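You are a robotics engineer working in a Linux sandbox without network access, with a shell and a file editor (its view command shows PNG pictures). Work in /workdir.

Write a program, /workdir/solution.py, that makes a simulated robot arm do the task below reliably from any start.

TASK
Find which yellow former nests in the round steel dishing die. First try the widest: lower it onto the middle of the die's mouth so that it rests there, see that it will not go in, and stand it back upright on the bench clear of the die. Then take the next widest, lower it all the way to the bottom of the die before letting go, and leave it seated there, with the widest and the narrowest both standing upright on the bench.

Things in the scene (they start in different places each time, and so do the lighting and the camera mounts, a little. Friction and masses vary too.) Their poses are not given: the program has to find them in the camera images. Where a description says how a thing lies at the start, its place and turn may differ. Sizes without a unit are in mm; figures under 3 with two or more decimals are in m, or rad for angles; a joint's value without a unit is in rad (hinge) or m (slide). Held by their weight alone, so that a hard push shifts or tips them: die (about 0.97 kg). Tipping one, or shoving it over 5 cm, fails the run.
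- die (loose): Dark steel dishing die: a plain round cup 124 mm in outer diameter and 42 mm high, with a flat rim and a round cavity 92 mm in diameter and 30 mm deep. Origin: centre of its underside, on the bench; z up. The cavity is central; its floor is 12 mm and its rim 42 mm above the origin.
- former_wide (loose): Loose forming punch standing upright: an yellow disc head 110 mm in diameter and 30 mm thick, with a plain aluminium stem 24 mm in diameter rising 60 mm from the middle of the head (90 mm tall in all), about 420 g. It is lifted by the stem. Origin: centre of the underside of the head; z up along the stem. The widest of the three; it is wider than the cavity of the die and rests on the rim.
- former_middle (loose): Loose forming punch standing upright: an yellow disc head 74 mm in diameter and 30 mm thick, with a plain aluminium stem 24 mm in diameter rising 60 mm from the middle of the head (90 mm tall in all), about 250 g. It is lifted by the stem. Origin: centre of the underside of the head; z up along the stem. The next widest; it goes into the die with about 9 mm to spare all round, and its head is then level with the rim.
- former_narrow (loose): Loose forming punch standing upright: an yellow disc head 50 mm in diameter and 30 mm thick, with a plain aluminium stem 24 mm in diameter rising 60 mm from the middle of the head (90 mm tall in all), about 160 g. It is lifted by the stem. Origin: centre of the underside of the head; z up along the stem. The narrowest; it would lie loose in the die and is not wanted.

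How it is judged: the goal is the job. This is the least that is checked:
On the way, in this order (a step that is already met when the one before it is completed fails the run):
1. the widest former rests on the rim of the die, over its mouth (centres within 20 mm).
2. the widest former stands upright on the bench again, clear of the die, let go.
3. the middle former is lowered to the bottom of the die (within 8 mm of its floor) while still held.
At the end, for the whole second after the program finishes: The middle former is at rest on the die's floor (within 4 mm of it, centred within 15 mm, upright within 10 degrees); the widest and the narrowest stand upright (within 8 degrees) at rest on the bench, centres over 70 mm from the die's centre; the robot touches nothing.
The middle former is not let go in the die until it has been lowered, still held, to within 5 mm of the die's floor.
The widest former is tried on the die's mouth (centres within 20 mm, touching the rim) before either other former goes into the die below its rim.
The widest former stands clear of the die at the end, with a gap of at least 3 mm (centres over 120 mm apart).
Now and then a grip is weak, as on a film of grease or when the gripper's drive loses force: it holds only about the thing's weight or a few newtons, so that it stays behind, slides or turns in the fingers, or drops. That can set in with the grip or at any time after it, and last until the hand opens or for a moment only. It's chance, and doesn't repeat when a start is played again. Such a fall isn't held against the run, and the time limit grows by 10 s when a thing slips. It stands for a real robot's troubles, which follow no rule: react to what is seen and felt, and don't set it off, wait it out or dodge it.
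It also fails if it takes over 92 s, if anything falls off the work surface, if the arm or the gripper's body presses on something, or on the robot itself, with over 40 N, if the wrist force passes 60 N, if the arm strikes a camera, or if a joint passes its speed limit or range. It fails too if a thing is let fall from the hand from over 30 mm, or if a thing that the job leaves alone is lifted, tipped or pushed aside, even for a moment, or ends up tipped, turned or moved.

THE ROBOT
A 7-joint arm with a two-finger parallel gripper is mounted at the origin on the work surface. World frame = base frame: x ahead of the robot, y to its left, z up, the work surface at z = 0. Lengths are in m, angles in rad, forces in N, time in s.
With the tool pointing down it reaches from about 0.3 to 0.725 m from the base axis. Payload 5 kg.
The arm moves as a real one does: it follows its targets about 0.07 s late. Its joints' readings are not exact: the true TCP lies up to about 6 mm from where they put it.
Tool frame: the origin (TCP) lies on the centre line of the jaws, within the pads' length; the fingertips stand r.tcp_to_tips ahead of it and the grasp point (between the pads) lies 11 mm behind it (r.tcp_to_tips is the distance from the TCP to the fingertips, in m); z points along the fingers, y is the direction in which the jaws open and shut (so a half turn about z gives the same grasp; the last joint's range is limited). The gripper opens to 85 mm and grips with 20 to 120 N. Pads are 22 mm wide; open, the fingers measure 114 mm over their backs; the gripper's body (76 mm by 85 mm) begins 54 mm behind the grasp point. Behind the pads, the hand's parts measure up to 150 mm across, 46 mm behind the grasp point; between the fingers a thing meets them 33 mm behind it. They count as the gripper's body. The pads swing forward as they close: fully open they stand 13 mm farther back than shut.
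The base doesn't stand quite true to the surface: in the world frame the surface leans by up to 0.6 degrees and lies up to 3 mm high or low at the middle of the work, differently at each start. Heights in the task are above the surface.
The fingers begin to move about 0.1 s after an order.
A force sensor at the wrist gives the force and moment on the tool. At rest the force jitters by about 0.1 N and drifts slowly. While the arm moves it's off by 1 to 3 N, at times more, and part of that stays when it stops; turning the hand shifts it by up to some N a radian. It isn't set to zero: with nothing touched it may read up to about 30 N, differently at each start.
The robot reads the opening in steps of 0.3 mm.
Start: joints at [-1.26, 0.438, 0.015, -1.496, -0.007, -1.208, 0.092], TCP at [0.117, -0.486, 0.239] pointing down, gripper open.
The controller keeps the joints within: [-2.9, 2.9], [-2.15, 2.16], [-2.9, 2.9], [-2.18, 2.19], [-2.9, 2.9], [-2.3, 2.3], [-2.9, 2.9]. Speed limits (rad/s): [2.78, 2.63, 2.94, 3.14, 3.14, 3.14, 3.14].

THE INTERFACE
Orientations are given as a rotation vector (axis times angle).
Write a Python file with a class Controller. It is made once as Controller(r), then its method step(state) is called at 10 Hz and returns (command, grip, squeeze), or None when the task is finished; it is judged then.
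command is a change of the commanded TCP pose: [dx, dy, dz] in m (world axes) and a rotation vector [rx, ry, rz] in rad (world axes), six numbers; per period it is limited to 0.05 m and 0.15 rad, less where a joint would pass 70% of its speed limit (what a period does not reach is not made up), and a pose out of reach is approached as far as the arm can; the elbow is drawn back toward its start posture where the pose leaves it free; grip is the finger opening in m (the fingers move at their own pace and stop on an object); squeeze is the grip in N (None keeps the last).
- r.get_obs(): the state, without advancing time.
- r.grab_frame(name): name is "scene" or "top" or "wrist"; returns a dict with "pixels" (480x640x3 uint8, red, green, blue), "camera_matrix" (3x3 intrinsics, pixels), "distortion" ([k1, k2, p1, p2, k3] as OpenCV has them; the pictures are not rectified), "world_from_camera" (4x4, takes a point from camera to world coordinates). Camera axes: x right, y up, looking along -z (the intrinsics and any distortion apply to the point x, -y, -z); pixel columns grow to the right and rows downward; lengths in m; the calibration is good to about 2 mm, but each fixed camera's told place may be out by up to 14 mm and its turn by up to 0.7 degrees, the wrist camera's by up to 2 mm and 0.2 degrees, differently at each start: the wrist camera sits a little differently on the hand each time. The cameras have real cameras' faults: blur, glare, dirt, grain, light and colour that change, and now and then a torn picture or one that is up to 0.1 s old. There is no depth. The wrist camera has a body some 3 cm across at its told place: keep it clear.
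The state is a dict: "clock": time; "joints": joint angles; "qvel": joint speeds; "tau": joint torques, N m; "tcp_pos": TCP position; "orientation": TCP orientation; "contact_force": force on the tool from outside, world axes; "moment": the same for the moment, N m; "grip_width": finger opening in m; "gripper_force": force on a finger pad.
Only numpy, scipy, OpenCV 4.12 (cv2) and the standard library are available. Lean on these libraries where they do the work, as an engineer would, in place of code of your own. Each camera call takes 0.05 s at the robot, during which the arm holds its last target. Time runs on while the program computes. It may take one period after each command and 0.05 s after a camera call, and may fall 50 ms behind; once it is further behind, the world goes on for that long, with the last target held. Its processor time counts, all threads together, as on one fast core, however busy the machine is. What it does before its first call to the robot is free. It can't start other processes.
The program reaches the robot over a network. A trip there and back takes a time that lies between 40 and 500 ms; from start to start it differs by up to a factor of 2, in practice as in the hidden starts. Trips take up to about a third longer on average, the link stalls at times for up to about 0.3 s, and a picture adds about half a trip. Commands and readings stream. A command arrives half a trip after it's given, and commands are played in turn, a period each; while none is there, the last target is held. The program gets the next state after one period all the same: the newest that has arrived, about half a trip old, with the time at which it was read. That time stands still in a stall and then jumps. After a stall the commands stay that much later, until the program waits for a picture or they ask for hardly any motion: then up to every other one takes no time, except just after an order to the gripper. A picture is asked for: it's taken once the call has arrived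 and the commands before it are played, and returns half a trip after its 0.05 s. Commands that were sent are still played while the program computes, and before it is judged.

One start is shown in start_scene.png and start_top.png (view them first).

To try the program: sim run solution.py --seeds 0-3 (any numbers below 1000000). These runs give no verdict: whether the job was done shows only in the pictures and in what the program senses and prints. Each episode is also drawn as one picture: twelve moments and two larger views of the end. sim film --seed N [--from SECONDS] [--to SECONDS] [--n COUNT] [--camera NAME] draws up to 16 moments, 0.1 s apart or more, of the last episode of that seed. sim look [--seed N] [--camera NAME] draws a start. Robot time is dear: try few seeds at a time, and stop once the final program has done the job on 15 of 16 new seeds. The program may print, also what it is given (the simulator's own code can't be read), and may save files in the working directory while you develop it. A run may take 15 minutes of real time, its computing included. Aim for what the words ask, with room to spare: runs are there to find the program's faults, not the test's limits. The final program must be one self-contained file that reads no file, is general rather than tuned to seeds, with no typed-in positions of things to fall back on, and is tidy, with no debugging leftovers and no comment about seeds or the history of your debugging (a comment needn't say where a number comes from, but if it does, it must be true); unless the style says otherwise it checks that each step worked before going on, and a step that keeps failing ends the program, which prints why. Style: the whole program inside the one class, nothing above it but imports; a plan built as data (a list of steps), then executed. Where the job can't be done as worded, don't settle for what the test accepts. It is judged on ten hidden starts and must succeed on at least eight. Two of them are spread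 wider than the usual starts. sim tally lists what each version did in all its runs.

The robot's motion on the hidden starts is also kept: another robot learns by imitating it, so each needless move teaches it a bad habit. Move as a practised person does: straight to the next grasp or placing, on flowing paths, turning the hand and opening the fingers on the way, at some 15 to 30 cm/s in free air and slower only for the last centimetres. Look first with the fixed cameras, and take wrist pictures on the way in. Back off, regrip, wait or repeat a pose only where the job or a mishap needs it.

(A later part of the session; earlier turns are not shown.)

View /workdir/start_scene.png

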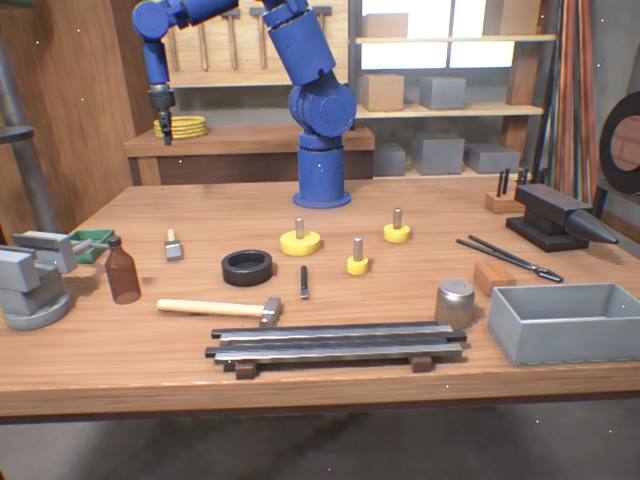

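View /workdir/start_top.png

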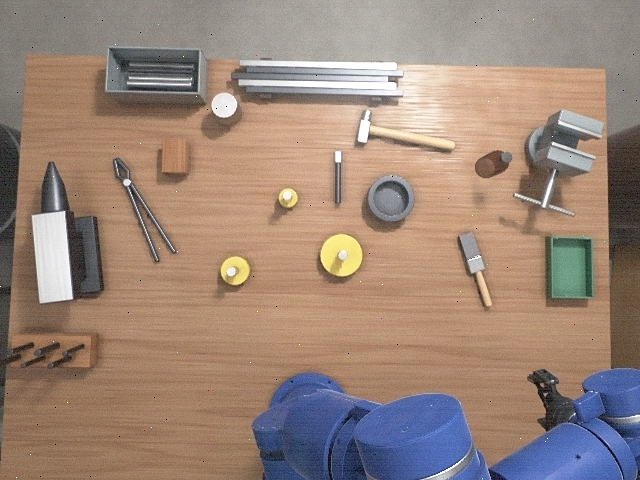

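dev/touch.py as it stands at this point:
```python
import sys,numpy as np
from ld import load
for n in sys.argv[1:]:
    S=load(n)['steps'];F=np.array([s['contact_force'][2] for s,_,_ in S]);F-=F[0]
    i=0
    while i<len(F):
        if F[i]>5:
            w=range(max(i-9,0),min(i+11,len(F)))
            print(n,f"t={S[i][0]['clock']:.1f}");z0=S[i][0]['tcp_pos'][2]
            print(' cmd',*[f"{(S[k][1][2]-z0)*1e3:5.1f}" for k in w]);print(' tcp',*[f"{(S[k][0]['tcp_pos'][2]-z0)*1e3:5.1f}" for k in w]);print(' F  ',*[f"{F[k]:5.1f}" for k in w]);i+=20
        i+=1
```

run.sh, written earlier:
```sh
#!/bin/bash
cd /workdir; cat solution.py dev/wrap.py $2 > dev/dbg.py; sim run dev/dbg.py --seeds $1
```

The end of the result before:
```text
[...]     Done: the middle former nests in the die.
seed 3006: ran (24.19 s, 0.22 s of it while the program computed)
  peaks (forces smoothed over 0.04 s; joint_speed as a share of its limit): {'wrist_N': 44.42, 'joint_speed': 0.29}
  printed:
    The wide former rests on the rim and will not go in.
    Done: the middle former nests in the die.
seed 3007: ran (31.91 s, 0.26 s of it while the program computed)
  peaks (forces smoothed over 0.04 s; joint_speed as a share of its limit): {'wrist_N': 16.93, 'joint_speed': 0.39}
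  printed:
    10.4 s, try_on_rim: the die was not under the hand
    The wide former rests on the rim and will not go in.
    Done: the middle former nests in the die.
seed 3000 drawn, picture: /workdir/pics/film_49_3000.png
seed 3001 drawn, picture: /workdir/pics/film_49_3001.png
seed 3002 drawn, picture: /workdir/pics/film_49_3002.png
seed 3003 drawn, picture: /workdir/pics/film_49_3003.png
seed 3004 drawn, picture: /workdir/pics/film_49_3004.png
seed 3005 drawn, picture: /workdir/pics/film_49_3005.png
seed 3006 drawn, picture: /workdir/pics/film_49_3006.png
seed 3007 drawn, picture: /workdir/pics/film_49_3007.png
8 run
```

```bash
cd /workdir; sim run solution.py --seeds 3008-3015; sim tally | tail -2; python3 - <<'E'
import cv2,glob,numpy as np
I=[]
for s in range(3000,3016):
    f=sorted(glob.glob(f'pics/film_*_{s}.png'))[-1];im=cv2.imread(f)[675:]
    a=np.hstack([im[40:400,100:460],im[40:400,680:1140]]);a=cv2.resize(a,None,fx=.62,fy=.62,interpolation=cv2.INTER_AREA);cv2.putText(a,str(s),(4,18),0,.6,(0,255,255),2);I.append(a)
cv2.imwrite('m1.png',np.vstack([np.hstack(I[k:k+4]) for k in range(0,16,4)]))
E
```

View /workdir/m1.png

```text
seed 3008: ran (28.96 s, 0.23 s of it while the program computed)
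  peaks (forces smoothed over 0.04 s; joint_speed as a share of its limit): {'wrist_N': 21.52, 'joint_speed': 0.29}
  printed:
    The wide former rests on the rim and will not go in.
    Done: the middle former nests in the die.
seed 3009: ran (26.37 s, 0.23 s of it while the program computed)
  peaks (forces smoothed over 0.04 s; joint_speed as a share of its limit): {'wrist_N': 27.04, 'joint_speed': 0.34}
  printed:
    The wide former rests on the rim and will not go in.
    Done: the middle former nests in the die.
seed 3010: ran (27.57 s, 0.27 s of it while the program computed)
  peaks (forces smoothed over 0.04 s; joint_speed as a share of its limit): {'wrist_N': 49.99, 'joint_speed': 0.22}
  printed:
    The wide former rests on the rim and will not go in.
    Done: the middle former nests in the die.
seed 3011: ran (28.17 s, 0.22 s of it while the program computed)
  peaks (forces smoothed over 0.04 s; joint_speed as a share of its limit): {'wrist_N': 44.45, 'joint_speed': 0.36}
  printed:
    The wide former rests on the rim and will not go in.
    Done: the middle former nests in the die.
seed 3012: ran (33.64 s, 0.44 s of it while the program computed)
  peaks (forces smoothed over 0.04 s; joint_speed as a share of its limit): {'wrist_N': 30.63, 'joint_speed': 0.32}
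  printed:
    7.7 s, try_on_rim: the wide former slipped out of the fingers
    The wide former rests on the rim and will not go in.
    Done: the middle former nests in the die.
seed 3013: ran (28.96 s, 0.21 s of it while the program computed)
  peaks (forces smoothed over 0.04 s; joint_speed as a share of its limit): {'wrist_N': 45.8, 'joint_speed': 0.23}
  printed:
    The wide former rests on the rim and will not go in.
    Done: the middle former nests in the die.
seed 3014: ran (25.52 s, 0.27 s of it while the program computed)
  peaks (forces smoothed over 0.04 s; joint_speed as a share of its limit): {'wrist_N': 56.42, 'joint_speed': 0.19}
  printed:
    The wide former rests on the rim and will not go in.
    Done: the middle former nests in the die.
seed 3015: ran (26.43 s, 0.21 s of it while the program computed)
  peaks (forces smoothed over 0.04 s; joint_speed as a share of its limit): {'wrist_N': 34.79, 'joint_speed': 0.26}
  printed:
    The wide former rests on the rim and will not go in.
    Done: the middle former nests in the die.
seed 3008 drawn, picture: /workdir/pics/film_57_3008.png
seed 3009 drawn, picture: /workdir/pics/film_57_3009.png
seed 3010 drawn, picture: /workdir/pics/film_57_3010.png
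seed 3011 drawn, picture: /workdir/pics/film_57_3011.png
seed 3012 drawn, picture: /workdir/pics/film_57_3012.png
seed 3013 drawn, picture: /workdir/pics/film_57_3013.png
seed 3014 drawn, picture: /workdir/pics/film_57_3014.png
seed 3015 drawn, picture: /workdir/pics/film_57_3015.png
8 run
version 16, solution.py: 8 runs, on seeds 2000-2007; peak wrist force 38 N, highest fall 2 mm, largest shift of a thing to be left alone 0 mm
version 17, solution.py as it stands: 17 runs, on seeds 2006,3000-3015; peak wrist force 56 N, highest fall 0 mm, largest shift of a thing to be left alone 0 mm
```

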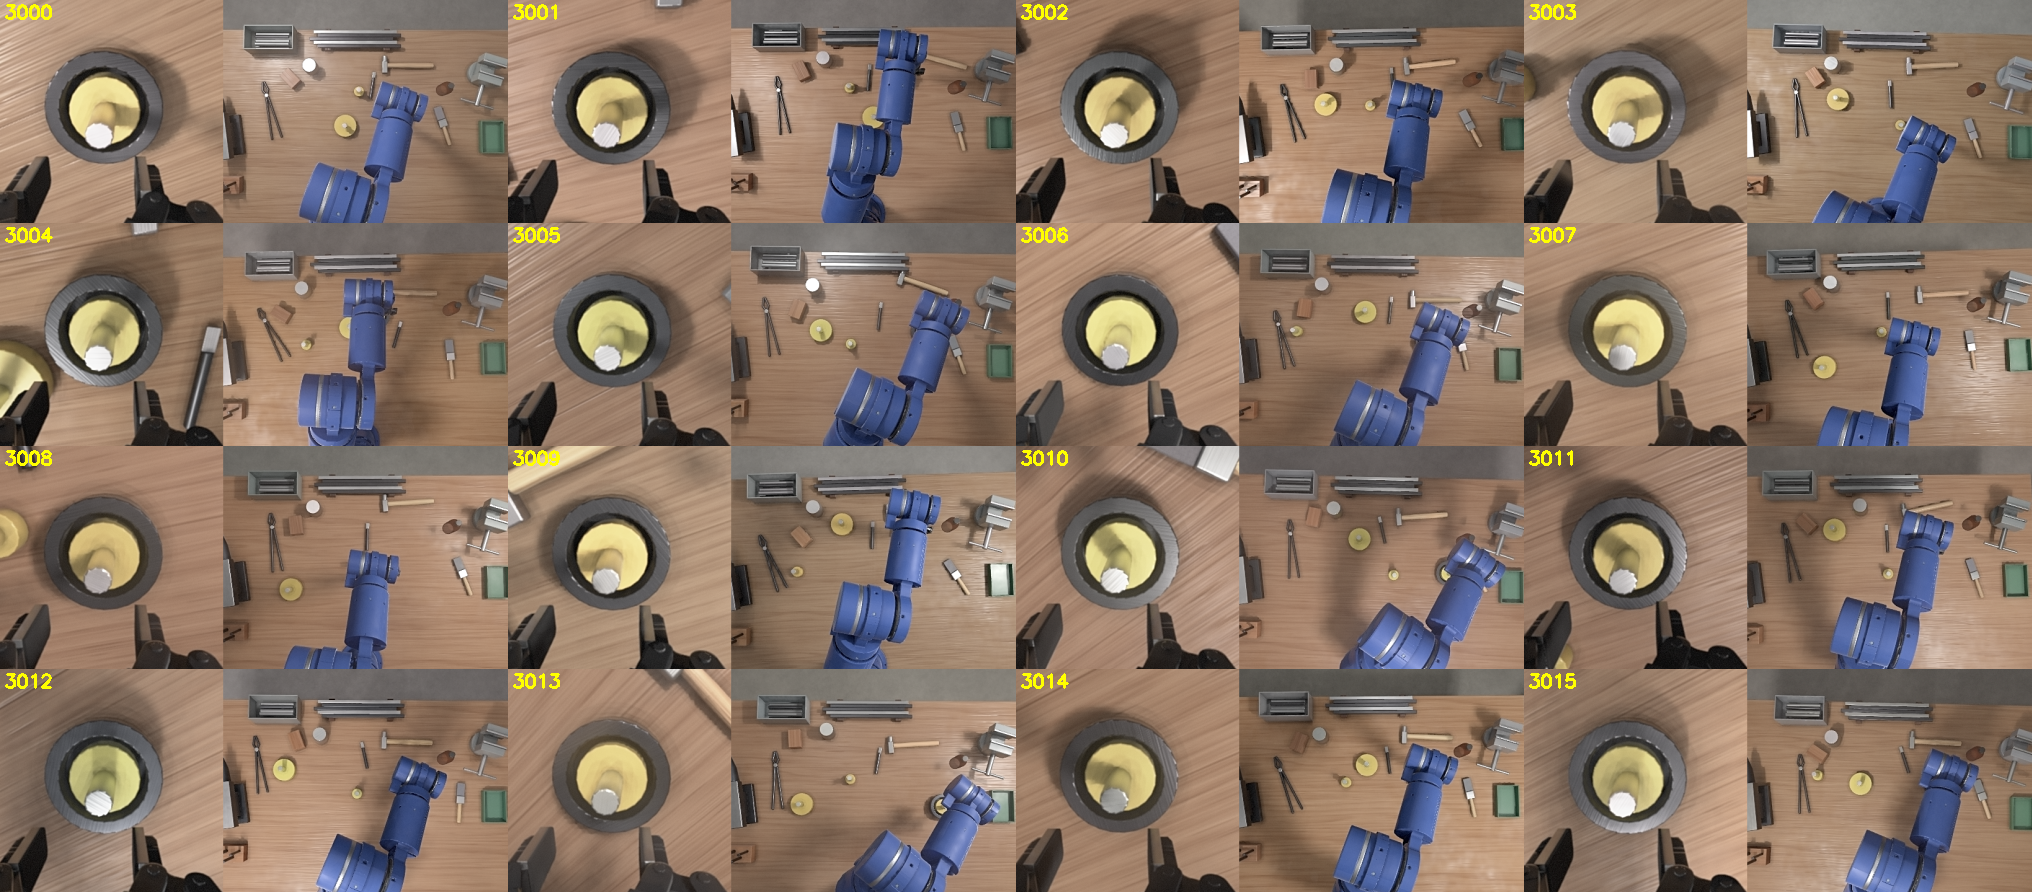

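```bash
cd /workdir; dev/run.sh 3014; dev/run.sh 3010 | grep -v fit; python3 dev/touch.py 30 31
```

```text
seed 3014: ran (26.47 s, 0.18 s of it while the program computed)
  peaks (forces smoothed over 0.04 s; joint_speed as a share of its limit): {'wrist_N': 31.17, 'joint_speed': 0.19}
  printed:
    log 30
      4.0 fit wide [588.8  19.9  -2.3] [0.001 0.001] [1.  0.5]
      7.8 fit wide [ 506.1 -235.4   83. ] [0.014 0.008] [0.86 0.46]
        hold [ 2.6 -0.  57. ] [ 0.006 -0.013]
      7.8 fit die [ 519.3 -244.5   -1.4] [0. 0.] [1.]
        lower 2.1s doubt 2.5 [ 0.6 -0.4  0.5]
    The wide former rests on the rim and will not go in.
      12.8 fit wide [590.   18.9  45.4] [0.002 0.013] [0.81 0.5 ]
        hold [ 2.6 -0.2 56.6] [ 0.006 -0.012]
        lower 1.4s doubt 1.5 [0.  0.  0.1]
      16.7 fit middle [541.5 301.1  -5.4] [0.    0.001] [0.93 0.83]
      21.4 fit middle [ 522.9 -243.2   87.5] [-0.008  0.013] [0.78 0.79]
        hold [ 3.  -0.4 55.3] [-0.014 -0.009]
      21.4 fit die [ 519.4 -244.6   -0.7] [0. 0.] [1.]
        lower 2.3s doubt 1.5 [-0.  -0.2 -1.1]
      25.1 fit middle [ 518.7 -244.9   10.5] [0.001 0.002] [0.9  0.79]
    Done: the middle former nests in the die.
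seed 3014 drawn, picture: /workdir/pics/film_58_3014.png
1 run
seed 3010: ran (27.57 s, 0.25 s of it while the program computed)
  peaks (forces smoothed over 0.04 s; joint_speed as a share of its limit): {'wrist_N': 50.3, 'joint_speed': 0.22}
  printed:
    log 31
        hold [ 2.8 -0.3 56.7] [ 0.002 -0.014]
        lower 1.3s doubt 2.5 [-0.3  0.   1.6]
    The wide former rests on the rim and will not go in.
        hold [ 2.6 -0.6 56.9] [0.001 0.002]
        lower 1.4s doubt 1.5 [-1.9 -0.4  0.2]
        hold [ 3.3 -0.5 54.8] [-0.004 -0.011]
        lower 1.8s doubt 1.5 [ 0.   0.  -0.2]
    Done: the middle former nests in the die.
seed 3010 drawn, picture: /workdir/pics/film_59_3010.png
1 run
30 t=9.8
 cmd   0.6   0.0  -0.5  -0.5  -0.7  -0.9  -1.2  -1.4  -1.6  -0.3  -0.3  -0.3  -0.3  -0.3  -0.3   0.6   5.6  18.0  37.7  59.7
 tcp   2.1   1.5   1.2   1.2   0.6   0.5   0.3   0.2   0.2   0.0  -0.1  -0.1  -0.2  -0.2  -0.2  -0.2  -0.2  -0.2  -0.2   1.4
 F    -4.7  -4.8  -4.9  -4.9  -4.9  -5.1  -4.2  -1.9  -0.3   6.0   9.2  10.9  13.3  14.5  15.3  16.3  18.4  19.5  21.1  -5.1
30 t=14.2
 cmd   4.9   3.1   2.3   1.7   1.2   0.9   0.4  -0.1  -0.4   0.4   0.4   0.4   1.3   6.5  19.3  40.2  65.5  87.9 102.3 108.0
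 tcp  21.9  11.1   4.8   3.1   3.2   3.2   2.6   1.2   0.4   0.0   0.0   0.0   0.1   0.1   0.2   0.4   5.7  21.0  47.8  72.3
 F    -4.8  -5.2  -5.5  -4.9  -4.8  -4.7  -4.8  -5.5  -5.1   9.7   9.5  -0.3   0.0   0.4   0.1  -0.4   0.1  -1.6  -1.8   0.2
30 t=23.6
 cmd   1.7   1.2   1.0   0.7   0.5   0.3   0.0  -0.2  -0.4  -0.4   0.4   0.6   0.0   0.8   5.5  17.1  36.1  59.0  78.0  89.6
 tcp   3.8   3.3   2.7   2.2   1.8   1.4   1.0   0.6   0.2   0.0  -0.1  -0.2  -0.4  -0.9  -1.2  -1.3  -0.7   4.2  20.6  37.1
 F    -3.2  -2.9  -3.3  -3.1  -2.7  -2.9  -3.0  -2.7  -3.0   7.1  15.5  24.1  10.3   0.4   0.2  -0.1  -0.2   0.4   0.3  -0.1
31 t=10.4
 cmd  12.0   6.5   3.7   2.3   1.6   1.1   0.5  -0.0  -0.2  -0.2   0.0   0.3   0.4   0.2   1.0   6.1  18.7  38.5  59.7  74.3
 tcp  38.9  34.9  23.8  10.1   3.2   1.8   1.3   0.8   0.3   0.0  -0.1  -0.2  -0.2  -0.2  -0.1  -0.2  -0.2   0.2   0.3  15.1
 F    -4.2  -2.7  -4.6  -5.1  -5.0  -4.7  -4.9  -4.7   0.6   9.3  22.5  32.0  38.6  28.0  26.4  32.3  29.5  -2.9  -4.5  -5.2
31 t=15.3
 cmd   8.0   4.7   3.0   2.2   1.6   1.1   0.5  -0.1  -0.4  -0.4   0.3   0.3   0.3   1.2   6.3  19.1  39.9  65.2  87.8 102.2
 tcp  35.4  23.6  11.4   5.0   3.4   3.4   2.9   1.8   0.6   0.0   0.1   0.0   0.1   0.1   0.2   0.2   0.8   3.9  16.6  42.3
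 F    -5.1  -4.6  -6.3  -5.1  -4.7  -4.8  -4.4  -4.8  -4.3   5.3   2.3   4.5   3.8  -0.0  -0.1   0.1  -0.3  -3.2  -1.5  -2.8
31 t=24.5
 cmd   2.8   2.5   2.0   1.5   0.9   0.4   0.2  -0.1  -0.1   0.9   1.0   1.3   0.1   0.9   5.6  17.3  36.5  59.4  78.5  90.3
 tcp  10.1   5.4   4.5   3.8   2.9   2.1   1.3   0.6   0.6   0.0  -0.0  -0.3  -0.4  -1.2  -1.8  -1.3  -0.7   1.7   7.2  21.8
 F    -3.8  -2.9  -2.6  -2.8  -2.6  -2.5  -2.8  -2.8  -2.8  27.2  30.9  47.0  12.7   0.6  -0.2   0.1  -0.1  -0.5  -0.1  -1.4
```

```bash
cd /workdir; rm -rf m1.png m2.png __pycache__; sed -n '340,$p' solution.py; sim tally | tail -3
```

```text
        self.target, self.turn = position, turn
        return change, self.opening, self.SQUEEZE

    def travel(self, goal, height):
        """Moves to the goal in one arc: up to the given height, across and down."""
        start, across = self.target, (goal - self.target)[:2]
        if np.linalg.norm(across) < 0.03:
            height = goal[2]
        corners = [np.r_[start[:2], max(height, start[2])], np.r_[goal[:2], height], goal]
        share = -start[:2] @ across / max(across @ across, 1e-9)
        nearest = corners[0] + share * (corners[1] - corners[0])
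        radius = np.linalg.norm(nearest[:2])
        if 0.2 < share < 0.8 and radius < self.KEEP_OUT - 0.03:
            corners.insert(1, np.r_[nearest[:2] * self.KEEP_OUT / radius, nearest[2]])
        yield from self.follow(corners, self.facing(goal))

    def follow(self, corners, turn=None, speed=SPEED, feel=False):
        """Runs through rounded corners, turning the hand on the way. True if a knock cut it short."""
        turn = self.turn if turn is None else turn
        path = self.timed_path([self.target, *corners], speed, (turn * self.turn.inv()).magnitude())
        turns = Slerp([0, 1], Rotation.concatenate([self.turn, turn]))
        for share, position in zip(np.linspace(0, 1, len(path) + 1)[1:], path):
            stride = position - self.target
            try:
                self.check_hold()
            except self.Mishap:
                for part in (0.6, 0.25):
                    yield self.command(self.target + part * stride * [1, 1, stride[2] > 0])
                raise
            if feel and self.push() > self.KNOCK:
                yield self.command(np.array(self.state["tcp_pos"]))
                return True
            yield self.command(position, turns(self.smooth(share)))
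        return False

    def timed_path(self, corners, speed, angle):
        """One point per period along the rounded polyline, within the speed and acceleration limits."""
        points = corners[:1]
        for corner in corners[1:]:
            if np.linalg.norm(corner - points[-1]) > 1e-3:
                points.append(corner)
        if len(points) == 1:
            return [corners[-1]] * int(1 + angle / 0.05)
        curve = points[:1]
        t = np.linspace(0, 1, 25)[:, None]
        for before, corner, after in zip(points, points[1:], points[2:]):
            enter, leave = (
                corner + (end - corner) * min(0.9 if outer else 0.5, 0.07 / np.linalg.norm(end - corner))
                for end, outer in ((before, before is points[0]), (after, after is points[-1])))
            curve.extend((1 - t) ** 2 * enter + 2 * t * (1 - t) * corner + t ** 2 * leave)
        curve = np.array(curve + points[-1:])
        along = np.r_[0, np.cumsum(np.linalg.norm(np.diff(curve, axis=0), axis=1))]

        def at(distances):
            return np.column_stack([np.interp(distances, along, values) for values in curve.T])

        s = np.linspace(0, along[-1], 150)
        bend = np.linalg.norm(at(s - 0.005) - 2 * at(s) + at(s + 0.005), axis=1) / 0.005 ** 2
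        bend[(s < 0.005) | (s > s[-1] - 0.005)] = 0
        limit = np.minimum(speed ** 2, 1.3 * self.ACCEL / (bend + 1e-6))
        limit[[0, -1]] = 0
        pace = np.sqrt((limit + 2 * self.ACCEL * np.abs(s[:, None] - s)).min(axis=1))
        times = np.r_[0, np.cumsum(2 * np.diff(s) / (pace[1:] + pace[:-1]))]
        count = int(np.ceil(max(times[-1] / self.PERIOD, angle / 0.07)))
        strides = np.diff(np.interp(np.linspace(0, times[-1], count + 1), times, s))
        return at(np.cumsum(np.convolve(strides, [0.2, 0.6, 0.2])))

    # ----------------------------------------------------------------- vision

    def wrist_picture(self):
        """Takes a wrist picture at the end of a move and notes the force with nothing touched."""
        yield self.command()
        view = self.picture("wrist")
        if np.linalg.norm(self.state["tcp_pos"] - self.target) > 0.010:
            for _ in range(4):
                yield self.command()
            view = self.picture("wrist")
            self.target = np.array(self.state["tcp_pos"])
        self.check_hold()
        self.free_force = self.state["contact_force"][2]
        return view

    def picture(self, camera):
        """A rectified picture as two colour features: yellow against wood, and steel against both."""
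        frame = self.r.grab_frame(camera)
        self.state = self.r.get_obs()
        matrix, pose = np.array(frame["camera_matrix"]), np.array(frame["world_from_camera"])
        pixels = cv2.medianBlur(np.ascontiguousarray(frame["pixels"]), 3)
        if np.any(frame["distortion"]):
            pixels = cv2.undistort(pixels, matrix, np.array(frame["distortion"]))
        red, green, blue = cv2.split(cv2.GaussianBlur(pixels.astype(np.float32), (0, 0), 1.0))
        light = red + green + blue
        if camera == "wrist":  # the same scale on both sides of an edge keeps it in place and dark grain small
            light = cv2.blur(cv2.dilate(light, np.ones((21, 21), np.uint8)), (11, 11))
        return {
            "camera": camera,
            "pose": pose,
            "projection": matrix @ np.diag([1, -1, -1]) @ np.linalg.inv(pose)[:3],
            "yellow": (2 * green - red - blue) / (light + 60),
            "steel": 0.6 * (blue - red) / (blue + red + 40),
            "glare": np.clip((green - 215) / 25, 0, 1),
            "usable": np.pad(np.ones(np.subtract(red.shape, 8), np.float32), 4),
        }

    @staticmethod
    def project(view, points):
        matrix = view["projection"].astype(points.dtype)
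        image = (points.reshape(-1, 3) @ matrix[:, :3].T + matrix[:, 3]).reshape(points.shape)
        return image[..., :2] / image[..., 2:]

    @staticmethod
    def sample(image, pixels):
        return cv2.remap(image, pixels.astype(np.float32), None, cv2.INTER_LINEAR)

    @staticmethod
    def circles(origins, axes, radius, height, count):
        """Points (poses x count x 3) round each axis, at a height above each origin."""
        first = axes[:, ::-1] * [1, 0, -1]
        first = first / np.linalg.norm(first, axis=1, keepdims=True)
        angles = np.linspace(0, 2 * np.pi, count, endpoint=False)
        weights = np.column_stack([radius * np.cos(angles), radius * np.sin(angles), np.ones(count)])
        return weights @ np.stack([first, np.cross(axes, first), origins + height * axes], axis=1)

    def trace(self, view, points):
        """The pixels of circles, and their outward normals."""
        pixels = self.project(view, points.astype(np.float32))
        tangent = np.roll(pixels, -1, axis=1) - np.roll(pixels, 1, axis=1)
        length = np.hypot(tangent[..., :1], tangent[..., 1:]) + 1e-6
        return pixels, tangent[..., ::-1] * np.float32([-1, 1]) / length

    def rings(self, name):
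        """A thing's top faces as (radius, height, feature). Their edges show a little inside the radius."""
        if name == "die":
            return [(0.989 * self.RADIUS[name], self.RIM, "steel")]
        return [(0.995 * self.RADIUS[name], self.HEAD, "yellow"), (self.STEM / 2, self.TALL, "steel")]

    def agreement(self, view, feature, points):
        """For each circle, how well the feature falls off outward all round it: 1 at best."""
        key = feature + " slope"
        if key not in view:
            blur, faint = (2.0, 0.004) if view["camera"] == "wrist" else (0.8, 0.002)
            smooth = cv2.GaussianBlur(view[feature], (0, 0), blur)
            dx, dy = (cv2.Sobel(smooth, -1, *order, scale=-1 / 8) for order in ((1, 0), (0, 1)))
            weight = view["usable"] / (cv2.magnitude(dx, dy) + faint)
            view[key] = cv2.merge([dx * weight, dy * weight])
        pixels, normals = self.trace(view, points)
        return np.einsum("nki,nki->n", self.sample(view[key], pixels), normals) / points.shape[1]

    def find(self, names):
        """Places of the named things by the fixed cameras. Things they do not show are left out."""
        top, scene = self.picture("top"), self.picture("scene")
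        x, y = np.meshgrid(np.arange(0.15, 0.78, 0.005), np.arange(-0.6, 0.6, 0.005))
        in_reach = (np.hypot(x, y) > 0.26) & (np.hypot(x, y) < 0.78)
        origins = np.column_stack([x[in_reach], y[in_reach], np.zeros(in_reach.sum())])
        axes = np.tile(self.UP, (len(origins), 1))
        options = []
        for name in names:
            radius, height, feature = self.rings(name)[0]
            points = self.circles(origins, axes, radius, height, 18).astype(np.float32)
            above, aslant, glare = np.zeros((3, *x.shape), np.float32)
            above[in_reach] = self.agreement(top, feature, points).clip(0) ** 2
            glare[in_reach] = self.sample(top["glare"], self.project(top, points[:, ::3])).mean(axis=1)
            points[:, points[0, :, 0] > origins[0, 0], 2] = 0  # the scene camera sees the near wall
            aslant[in_reach] = self.agreement(scene, feature, points).clip(0) ** 2
            # The cameras' places may differ by some cm, most along the scene camera's line of sight.
            # Where the top picture is burnt out, the scene camera stands in for it.
            near = cv2.dilate(aslant, np.ones((15, 25), np.uint8))
            score = np.maximum(above, 0.8 * glare * aslant) + 0.8 * near + 0.1 * aslant
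            for other in self.place.keys() - {*names, self.held}:
                spot = self.place[other] - self.shift
                score[np.hypot(x - spot[0], y - spot[1]) < self.RADIUS[other]] = 0
            options.append([(0.0, name, None)])
            while len(options[-1]) < 5 and score.max() > 0.5:
                best = np.unravel_index(score.argmax(), score.shape)
                options[-1].append((score[best], name, np.array([x[best], y[best], 0.0]) + self.shift))
                score[np.hypot(x - x[best], y - y[best]) < 0.06] = 0

        def apart(choice):
            things = [(name, spot) for _, name, spot in choice if spot is not None]
            return all(np.linalg.norm(p - q) > self.RADIUS[a] + self.RADIUS[b] - 0.02
                       for (a, p), (b, q) in itertools.combinations(things, 2))

        ranked = sorted(itertools.product(*options), key=lambda choice: -sum(option[0] for option in choice))
        return {name: spot for _, name, spot in next(filter(apart, ranked)) if spot is not None}

    def spread(self, origin, reach, pitch=0.003):
        """Upright poses on a level grid round an origin."""
        steps = np.arange(-reach, reach + 1e-6, pitch)
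        x, y = (values.ravel() for values in np.meshgrid(steps, steps))
        return origin + np.column_stack([x, y, 0 * x]), np.tile(self.UP, (x.size, 1))

    def fallen_poses(self, name, spot):
        """Poses of a dropped former near a spot: upright on the bench or the die, or leaning."""
        die, bench = self.place["die"], self.shift[2]
        grid = self.spread(np.r_[spot[:2], bench], 0.10, 0.004)[0]
        at_die = grid[np.linalg.norm((grid - die)[:, :2], axis=1) < self.RADIUS["die"]]
        sets = [(grid, self.UP), (at_die + self.FLOOR * self.UP, self.UP), (at_die + self.RIM * self.UP, self.UP)]
        coarse = self.spread(np.r_[spot[:2], bench], 0.09, 0.006)[0]
        for tilt in (0.2, 0.4, 0.6):
            for side in np.linspace(0, 2 * np.pi, 12, endpoint=False):
                axis = Rotation.from_euler("yz", [tilt, side]).apply(self.UP)
                sets.append((coarse + (0.004 + self.RADIUS[name] * np.sin(tilt)) * self.UP, axis))
        return (np.vstack([origins for origins, _ in sets]),
                np.vstack([np.tile(axis, (len(origins), 1)) for origins, axis in sets]))

    def measure_hold(self, view):
        """Sees whether the held former has slid or swung in the fingers; returns its pose."""
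        hand = view["pose"] @ self.mount
        turn, tcp = hand[:3, :3], hand[:3, 3]
        slide, swing, x, y = (values.reshape(-1, 1) for values in np.meshgrid(
            np.arange(-0.012, 0.043, 0.003), np.linspace(-0.36, 0.36, 13),
            np.linspace(-0.006, 0.006, 5), (-0.002, 0.0, 0.002)))
        axes = np.hstack([np.sin(swing), 0 * swing, -np.cos(swing)])
        origins = np.hstack([x, y, 0 * x - self.PADS]) - (self.HOLD + self.PADS + slide) * axes
        pose = self.sight(view, self.held, (origins @ turn.T + tcp, axes @ turn.T), lean=0.1, depth=0.02)
        if pose:
            self.in_hand = (turn.T @ (pose[0] - tcp), turn.T @ pose[1])
        return tcp + turn @ self.in_hand[0], turn @ self.in_hand[1]

    def mask_head(self, view, origin, axis):
        """Marks what the held former's head hides, and the hand behind it, as not to be used."""
        radius = self.RADIUS[self.held] + 0.002
        edges = [self.circles(origin[None], axis[None], radius, height, 32)[0] for height in (0, self.HEAD)]
        pixels = self.project(view, np.vstack(edges)).astype(np.int32)
        cv2.fillConvexPoly(view["usable"], cv2.convexHull(pixels), 0)
        view["usable"][int(pixels[32:, 1].mean()) + 50:] = 0
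        view.pop("steel slope", None)

    def sight(self, view, name, candidates, lean=0.002, depth=0.004):
        """A thing's pose in a wrist picture, or None if its outline does not bear it out.

        lean and depth say how far its axis and its height may be from the best candidate's.
        """
        origin, axis, shares = self.fit(view, name, *self.likeliest(view, name, *candidates), lean, depth)
        # The hand hides part of a held former, and the short arc of the die is the easiest to mistake.
        enough = {self.held: 0.4, "die": 0.7}.get(name, 0.55)
        return (origin, axis) if shares[0] > enough else None

    def sight_fallen(self, view, name, spot):
        """The same for a dropped former. The head gives its place and the stem's top its lean."""
        origin, axis, _ = self.fit(view, name, *self.likeliest(view, name, *self.fallen_poses(name, spot)), 0.3, 0.02)
        axes = self.spread(self.UP, 0.75, 0.025)[0]
        axes /= np.linalg.norm(axes, axis=1, keepdims=True)
        origins = origin + self.HEAD * (axis - axes)
        radius, height, feature = self.rings(name)[1]
        scores = self.agreement(view, feature, self.circles(origins, axes, radius, height, 24))
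        fits = []
        for _ in range(4):
            best = scores.argmax()
            fits.append(self.fit(view, name, origins[best], axes[best], 0.05, 0.02))
            scores[np.linalg.norm(axes - axes[best], axis=1) < 0.08] = -1
        origin, axis, shares = max(fits, key=lambda fit: sum(fit[2]))
        return (origin, axis) if shares[0] > 0.55 and shares[1] > 0.4 else None

    def likeliest(self, view, name, origins, axes):
        """The candidate pose whose rings agree best with the picture."""
        scores = np.zeros(len(origins))
        for first in range(0, len(origins), 20000):
            part = slice(first, first + 20000)
            for (radius, height, feature), count, weight in zip(self.rings(name), (36, 12), (1.0, 0.4)):
                points = self.circles(origins[part], axes[part], radius, height, count)
                scores[part] += weight * self.agreement(view, feature, points)
        return origins[scores.argmax()], axes[scores.argmax()]

    def fit(self, view, name, origin, axis, lean, depth):
        """Fits a thing's rings to the nearest edges. Also returns the share of each that lies on one."""
        start = guess = np.r_[origin, axis[:2] / axis[2]]
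        rings, counts = self.rings(name), (72, 24)

        def pose(values):
            direction = np.r_[values[3:], 1.0]
            return values[None, :3], direction[None] / np.linalg.norm(direction)

        def model(values):
            return [self.circles(*pose(values), radius, height, count)
                    for (radius, height, _), count in zip(rings, counts)]

        def misfit(values):
            return ((self.project(view, np.hstack(model(values))[0]) - edges) * across).sum(axis=1)

        def residuals(values):
            priors = (values[2:] - start[2:]) / [depth, lean, lean]
            return np.r_[0.6 * np.arcsinh(misfit(values)[sharp] / 0.7), priors]

        for span in (10, 5, 3):
            offsets = np.arange(-span, span + 0.1, 0.25)
            found = []
            for points, (_, _, feature) in zip(model(guess), rings):
                pixels, normals = (values[0] for values in self.trace(view, points))
                lines = pixels[:, None] + offsets[:, None] * normals[:, None]
                gap = 1.5 * normals[:, None]
                fall = self.sample(view[feature], lines - gap) - self.sample(view[feature], lines + gap)
                fall = convolve1d(fall, [0.3, 0.4, 0.3], axis=0, mode="wrap")
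                peak = fall.argmax(axis=1)
                shown = self.sample(view["usable"], pixels[None])[0] > 0.9
                clear = shown & (fall.max(axis=1) > 0.015) & (peak > 0) & (peak < len(offsets) - 1)
                found.append((pixels + offsets[peak, None] * normals, normals, shown, clear))
            edges, across, shown, sharp = (np.concatenate(values) for values in zip(*found))
            if sharp.sum() < 10:
                return origin, axis, [0.0]
            guess = least_squares(residuals, guess, method="lm", x_scale=[0.001] * 3 + [0.02] * 2,
                                  xtol=1e-4, ftol=1e-3, max_nfev=40).x
        on_edge = sharp & (np.abs(misfit(guess)) < 1.5)
        origins, axes = pose(guess)
        parts = (slice(counts[0]), slice(counts[0], None))[:len(rings)]
        return origins[0], axes[0], [on_edge[part].sum() / max(shown[part].sum(), 24) for part in parts]
version 16, solution.py: 8 runs, on seeds 2000-2007; peak wrist force 38 N, highest fall 2 mm, largest shift of a thing to be left alone 0 mm
version 17, solution.py as it stands: 17 runs, on seeds 2006,3000-3015; peak wrist force 56 N, highest fall 0 mm, largest shift of a thing to be left alone 0 mm
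version 18, dev/dbg.py: 2 runs, on seeds 3010,3014; peak wrist force 50 N, highest fall 0 mm, largest shift of a thing to be left alone 0 mm
```

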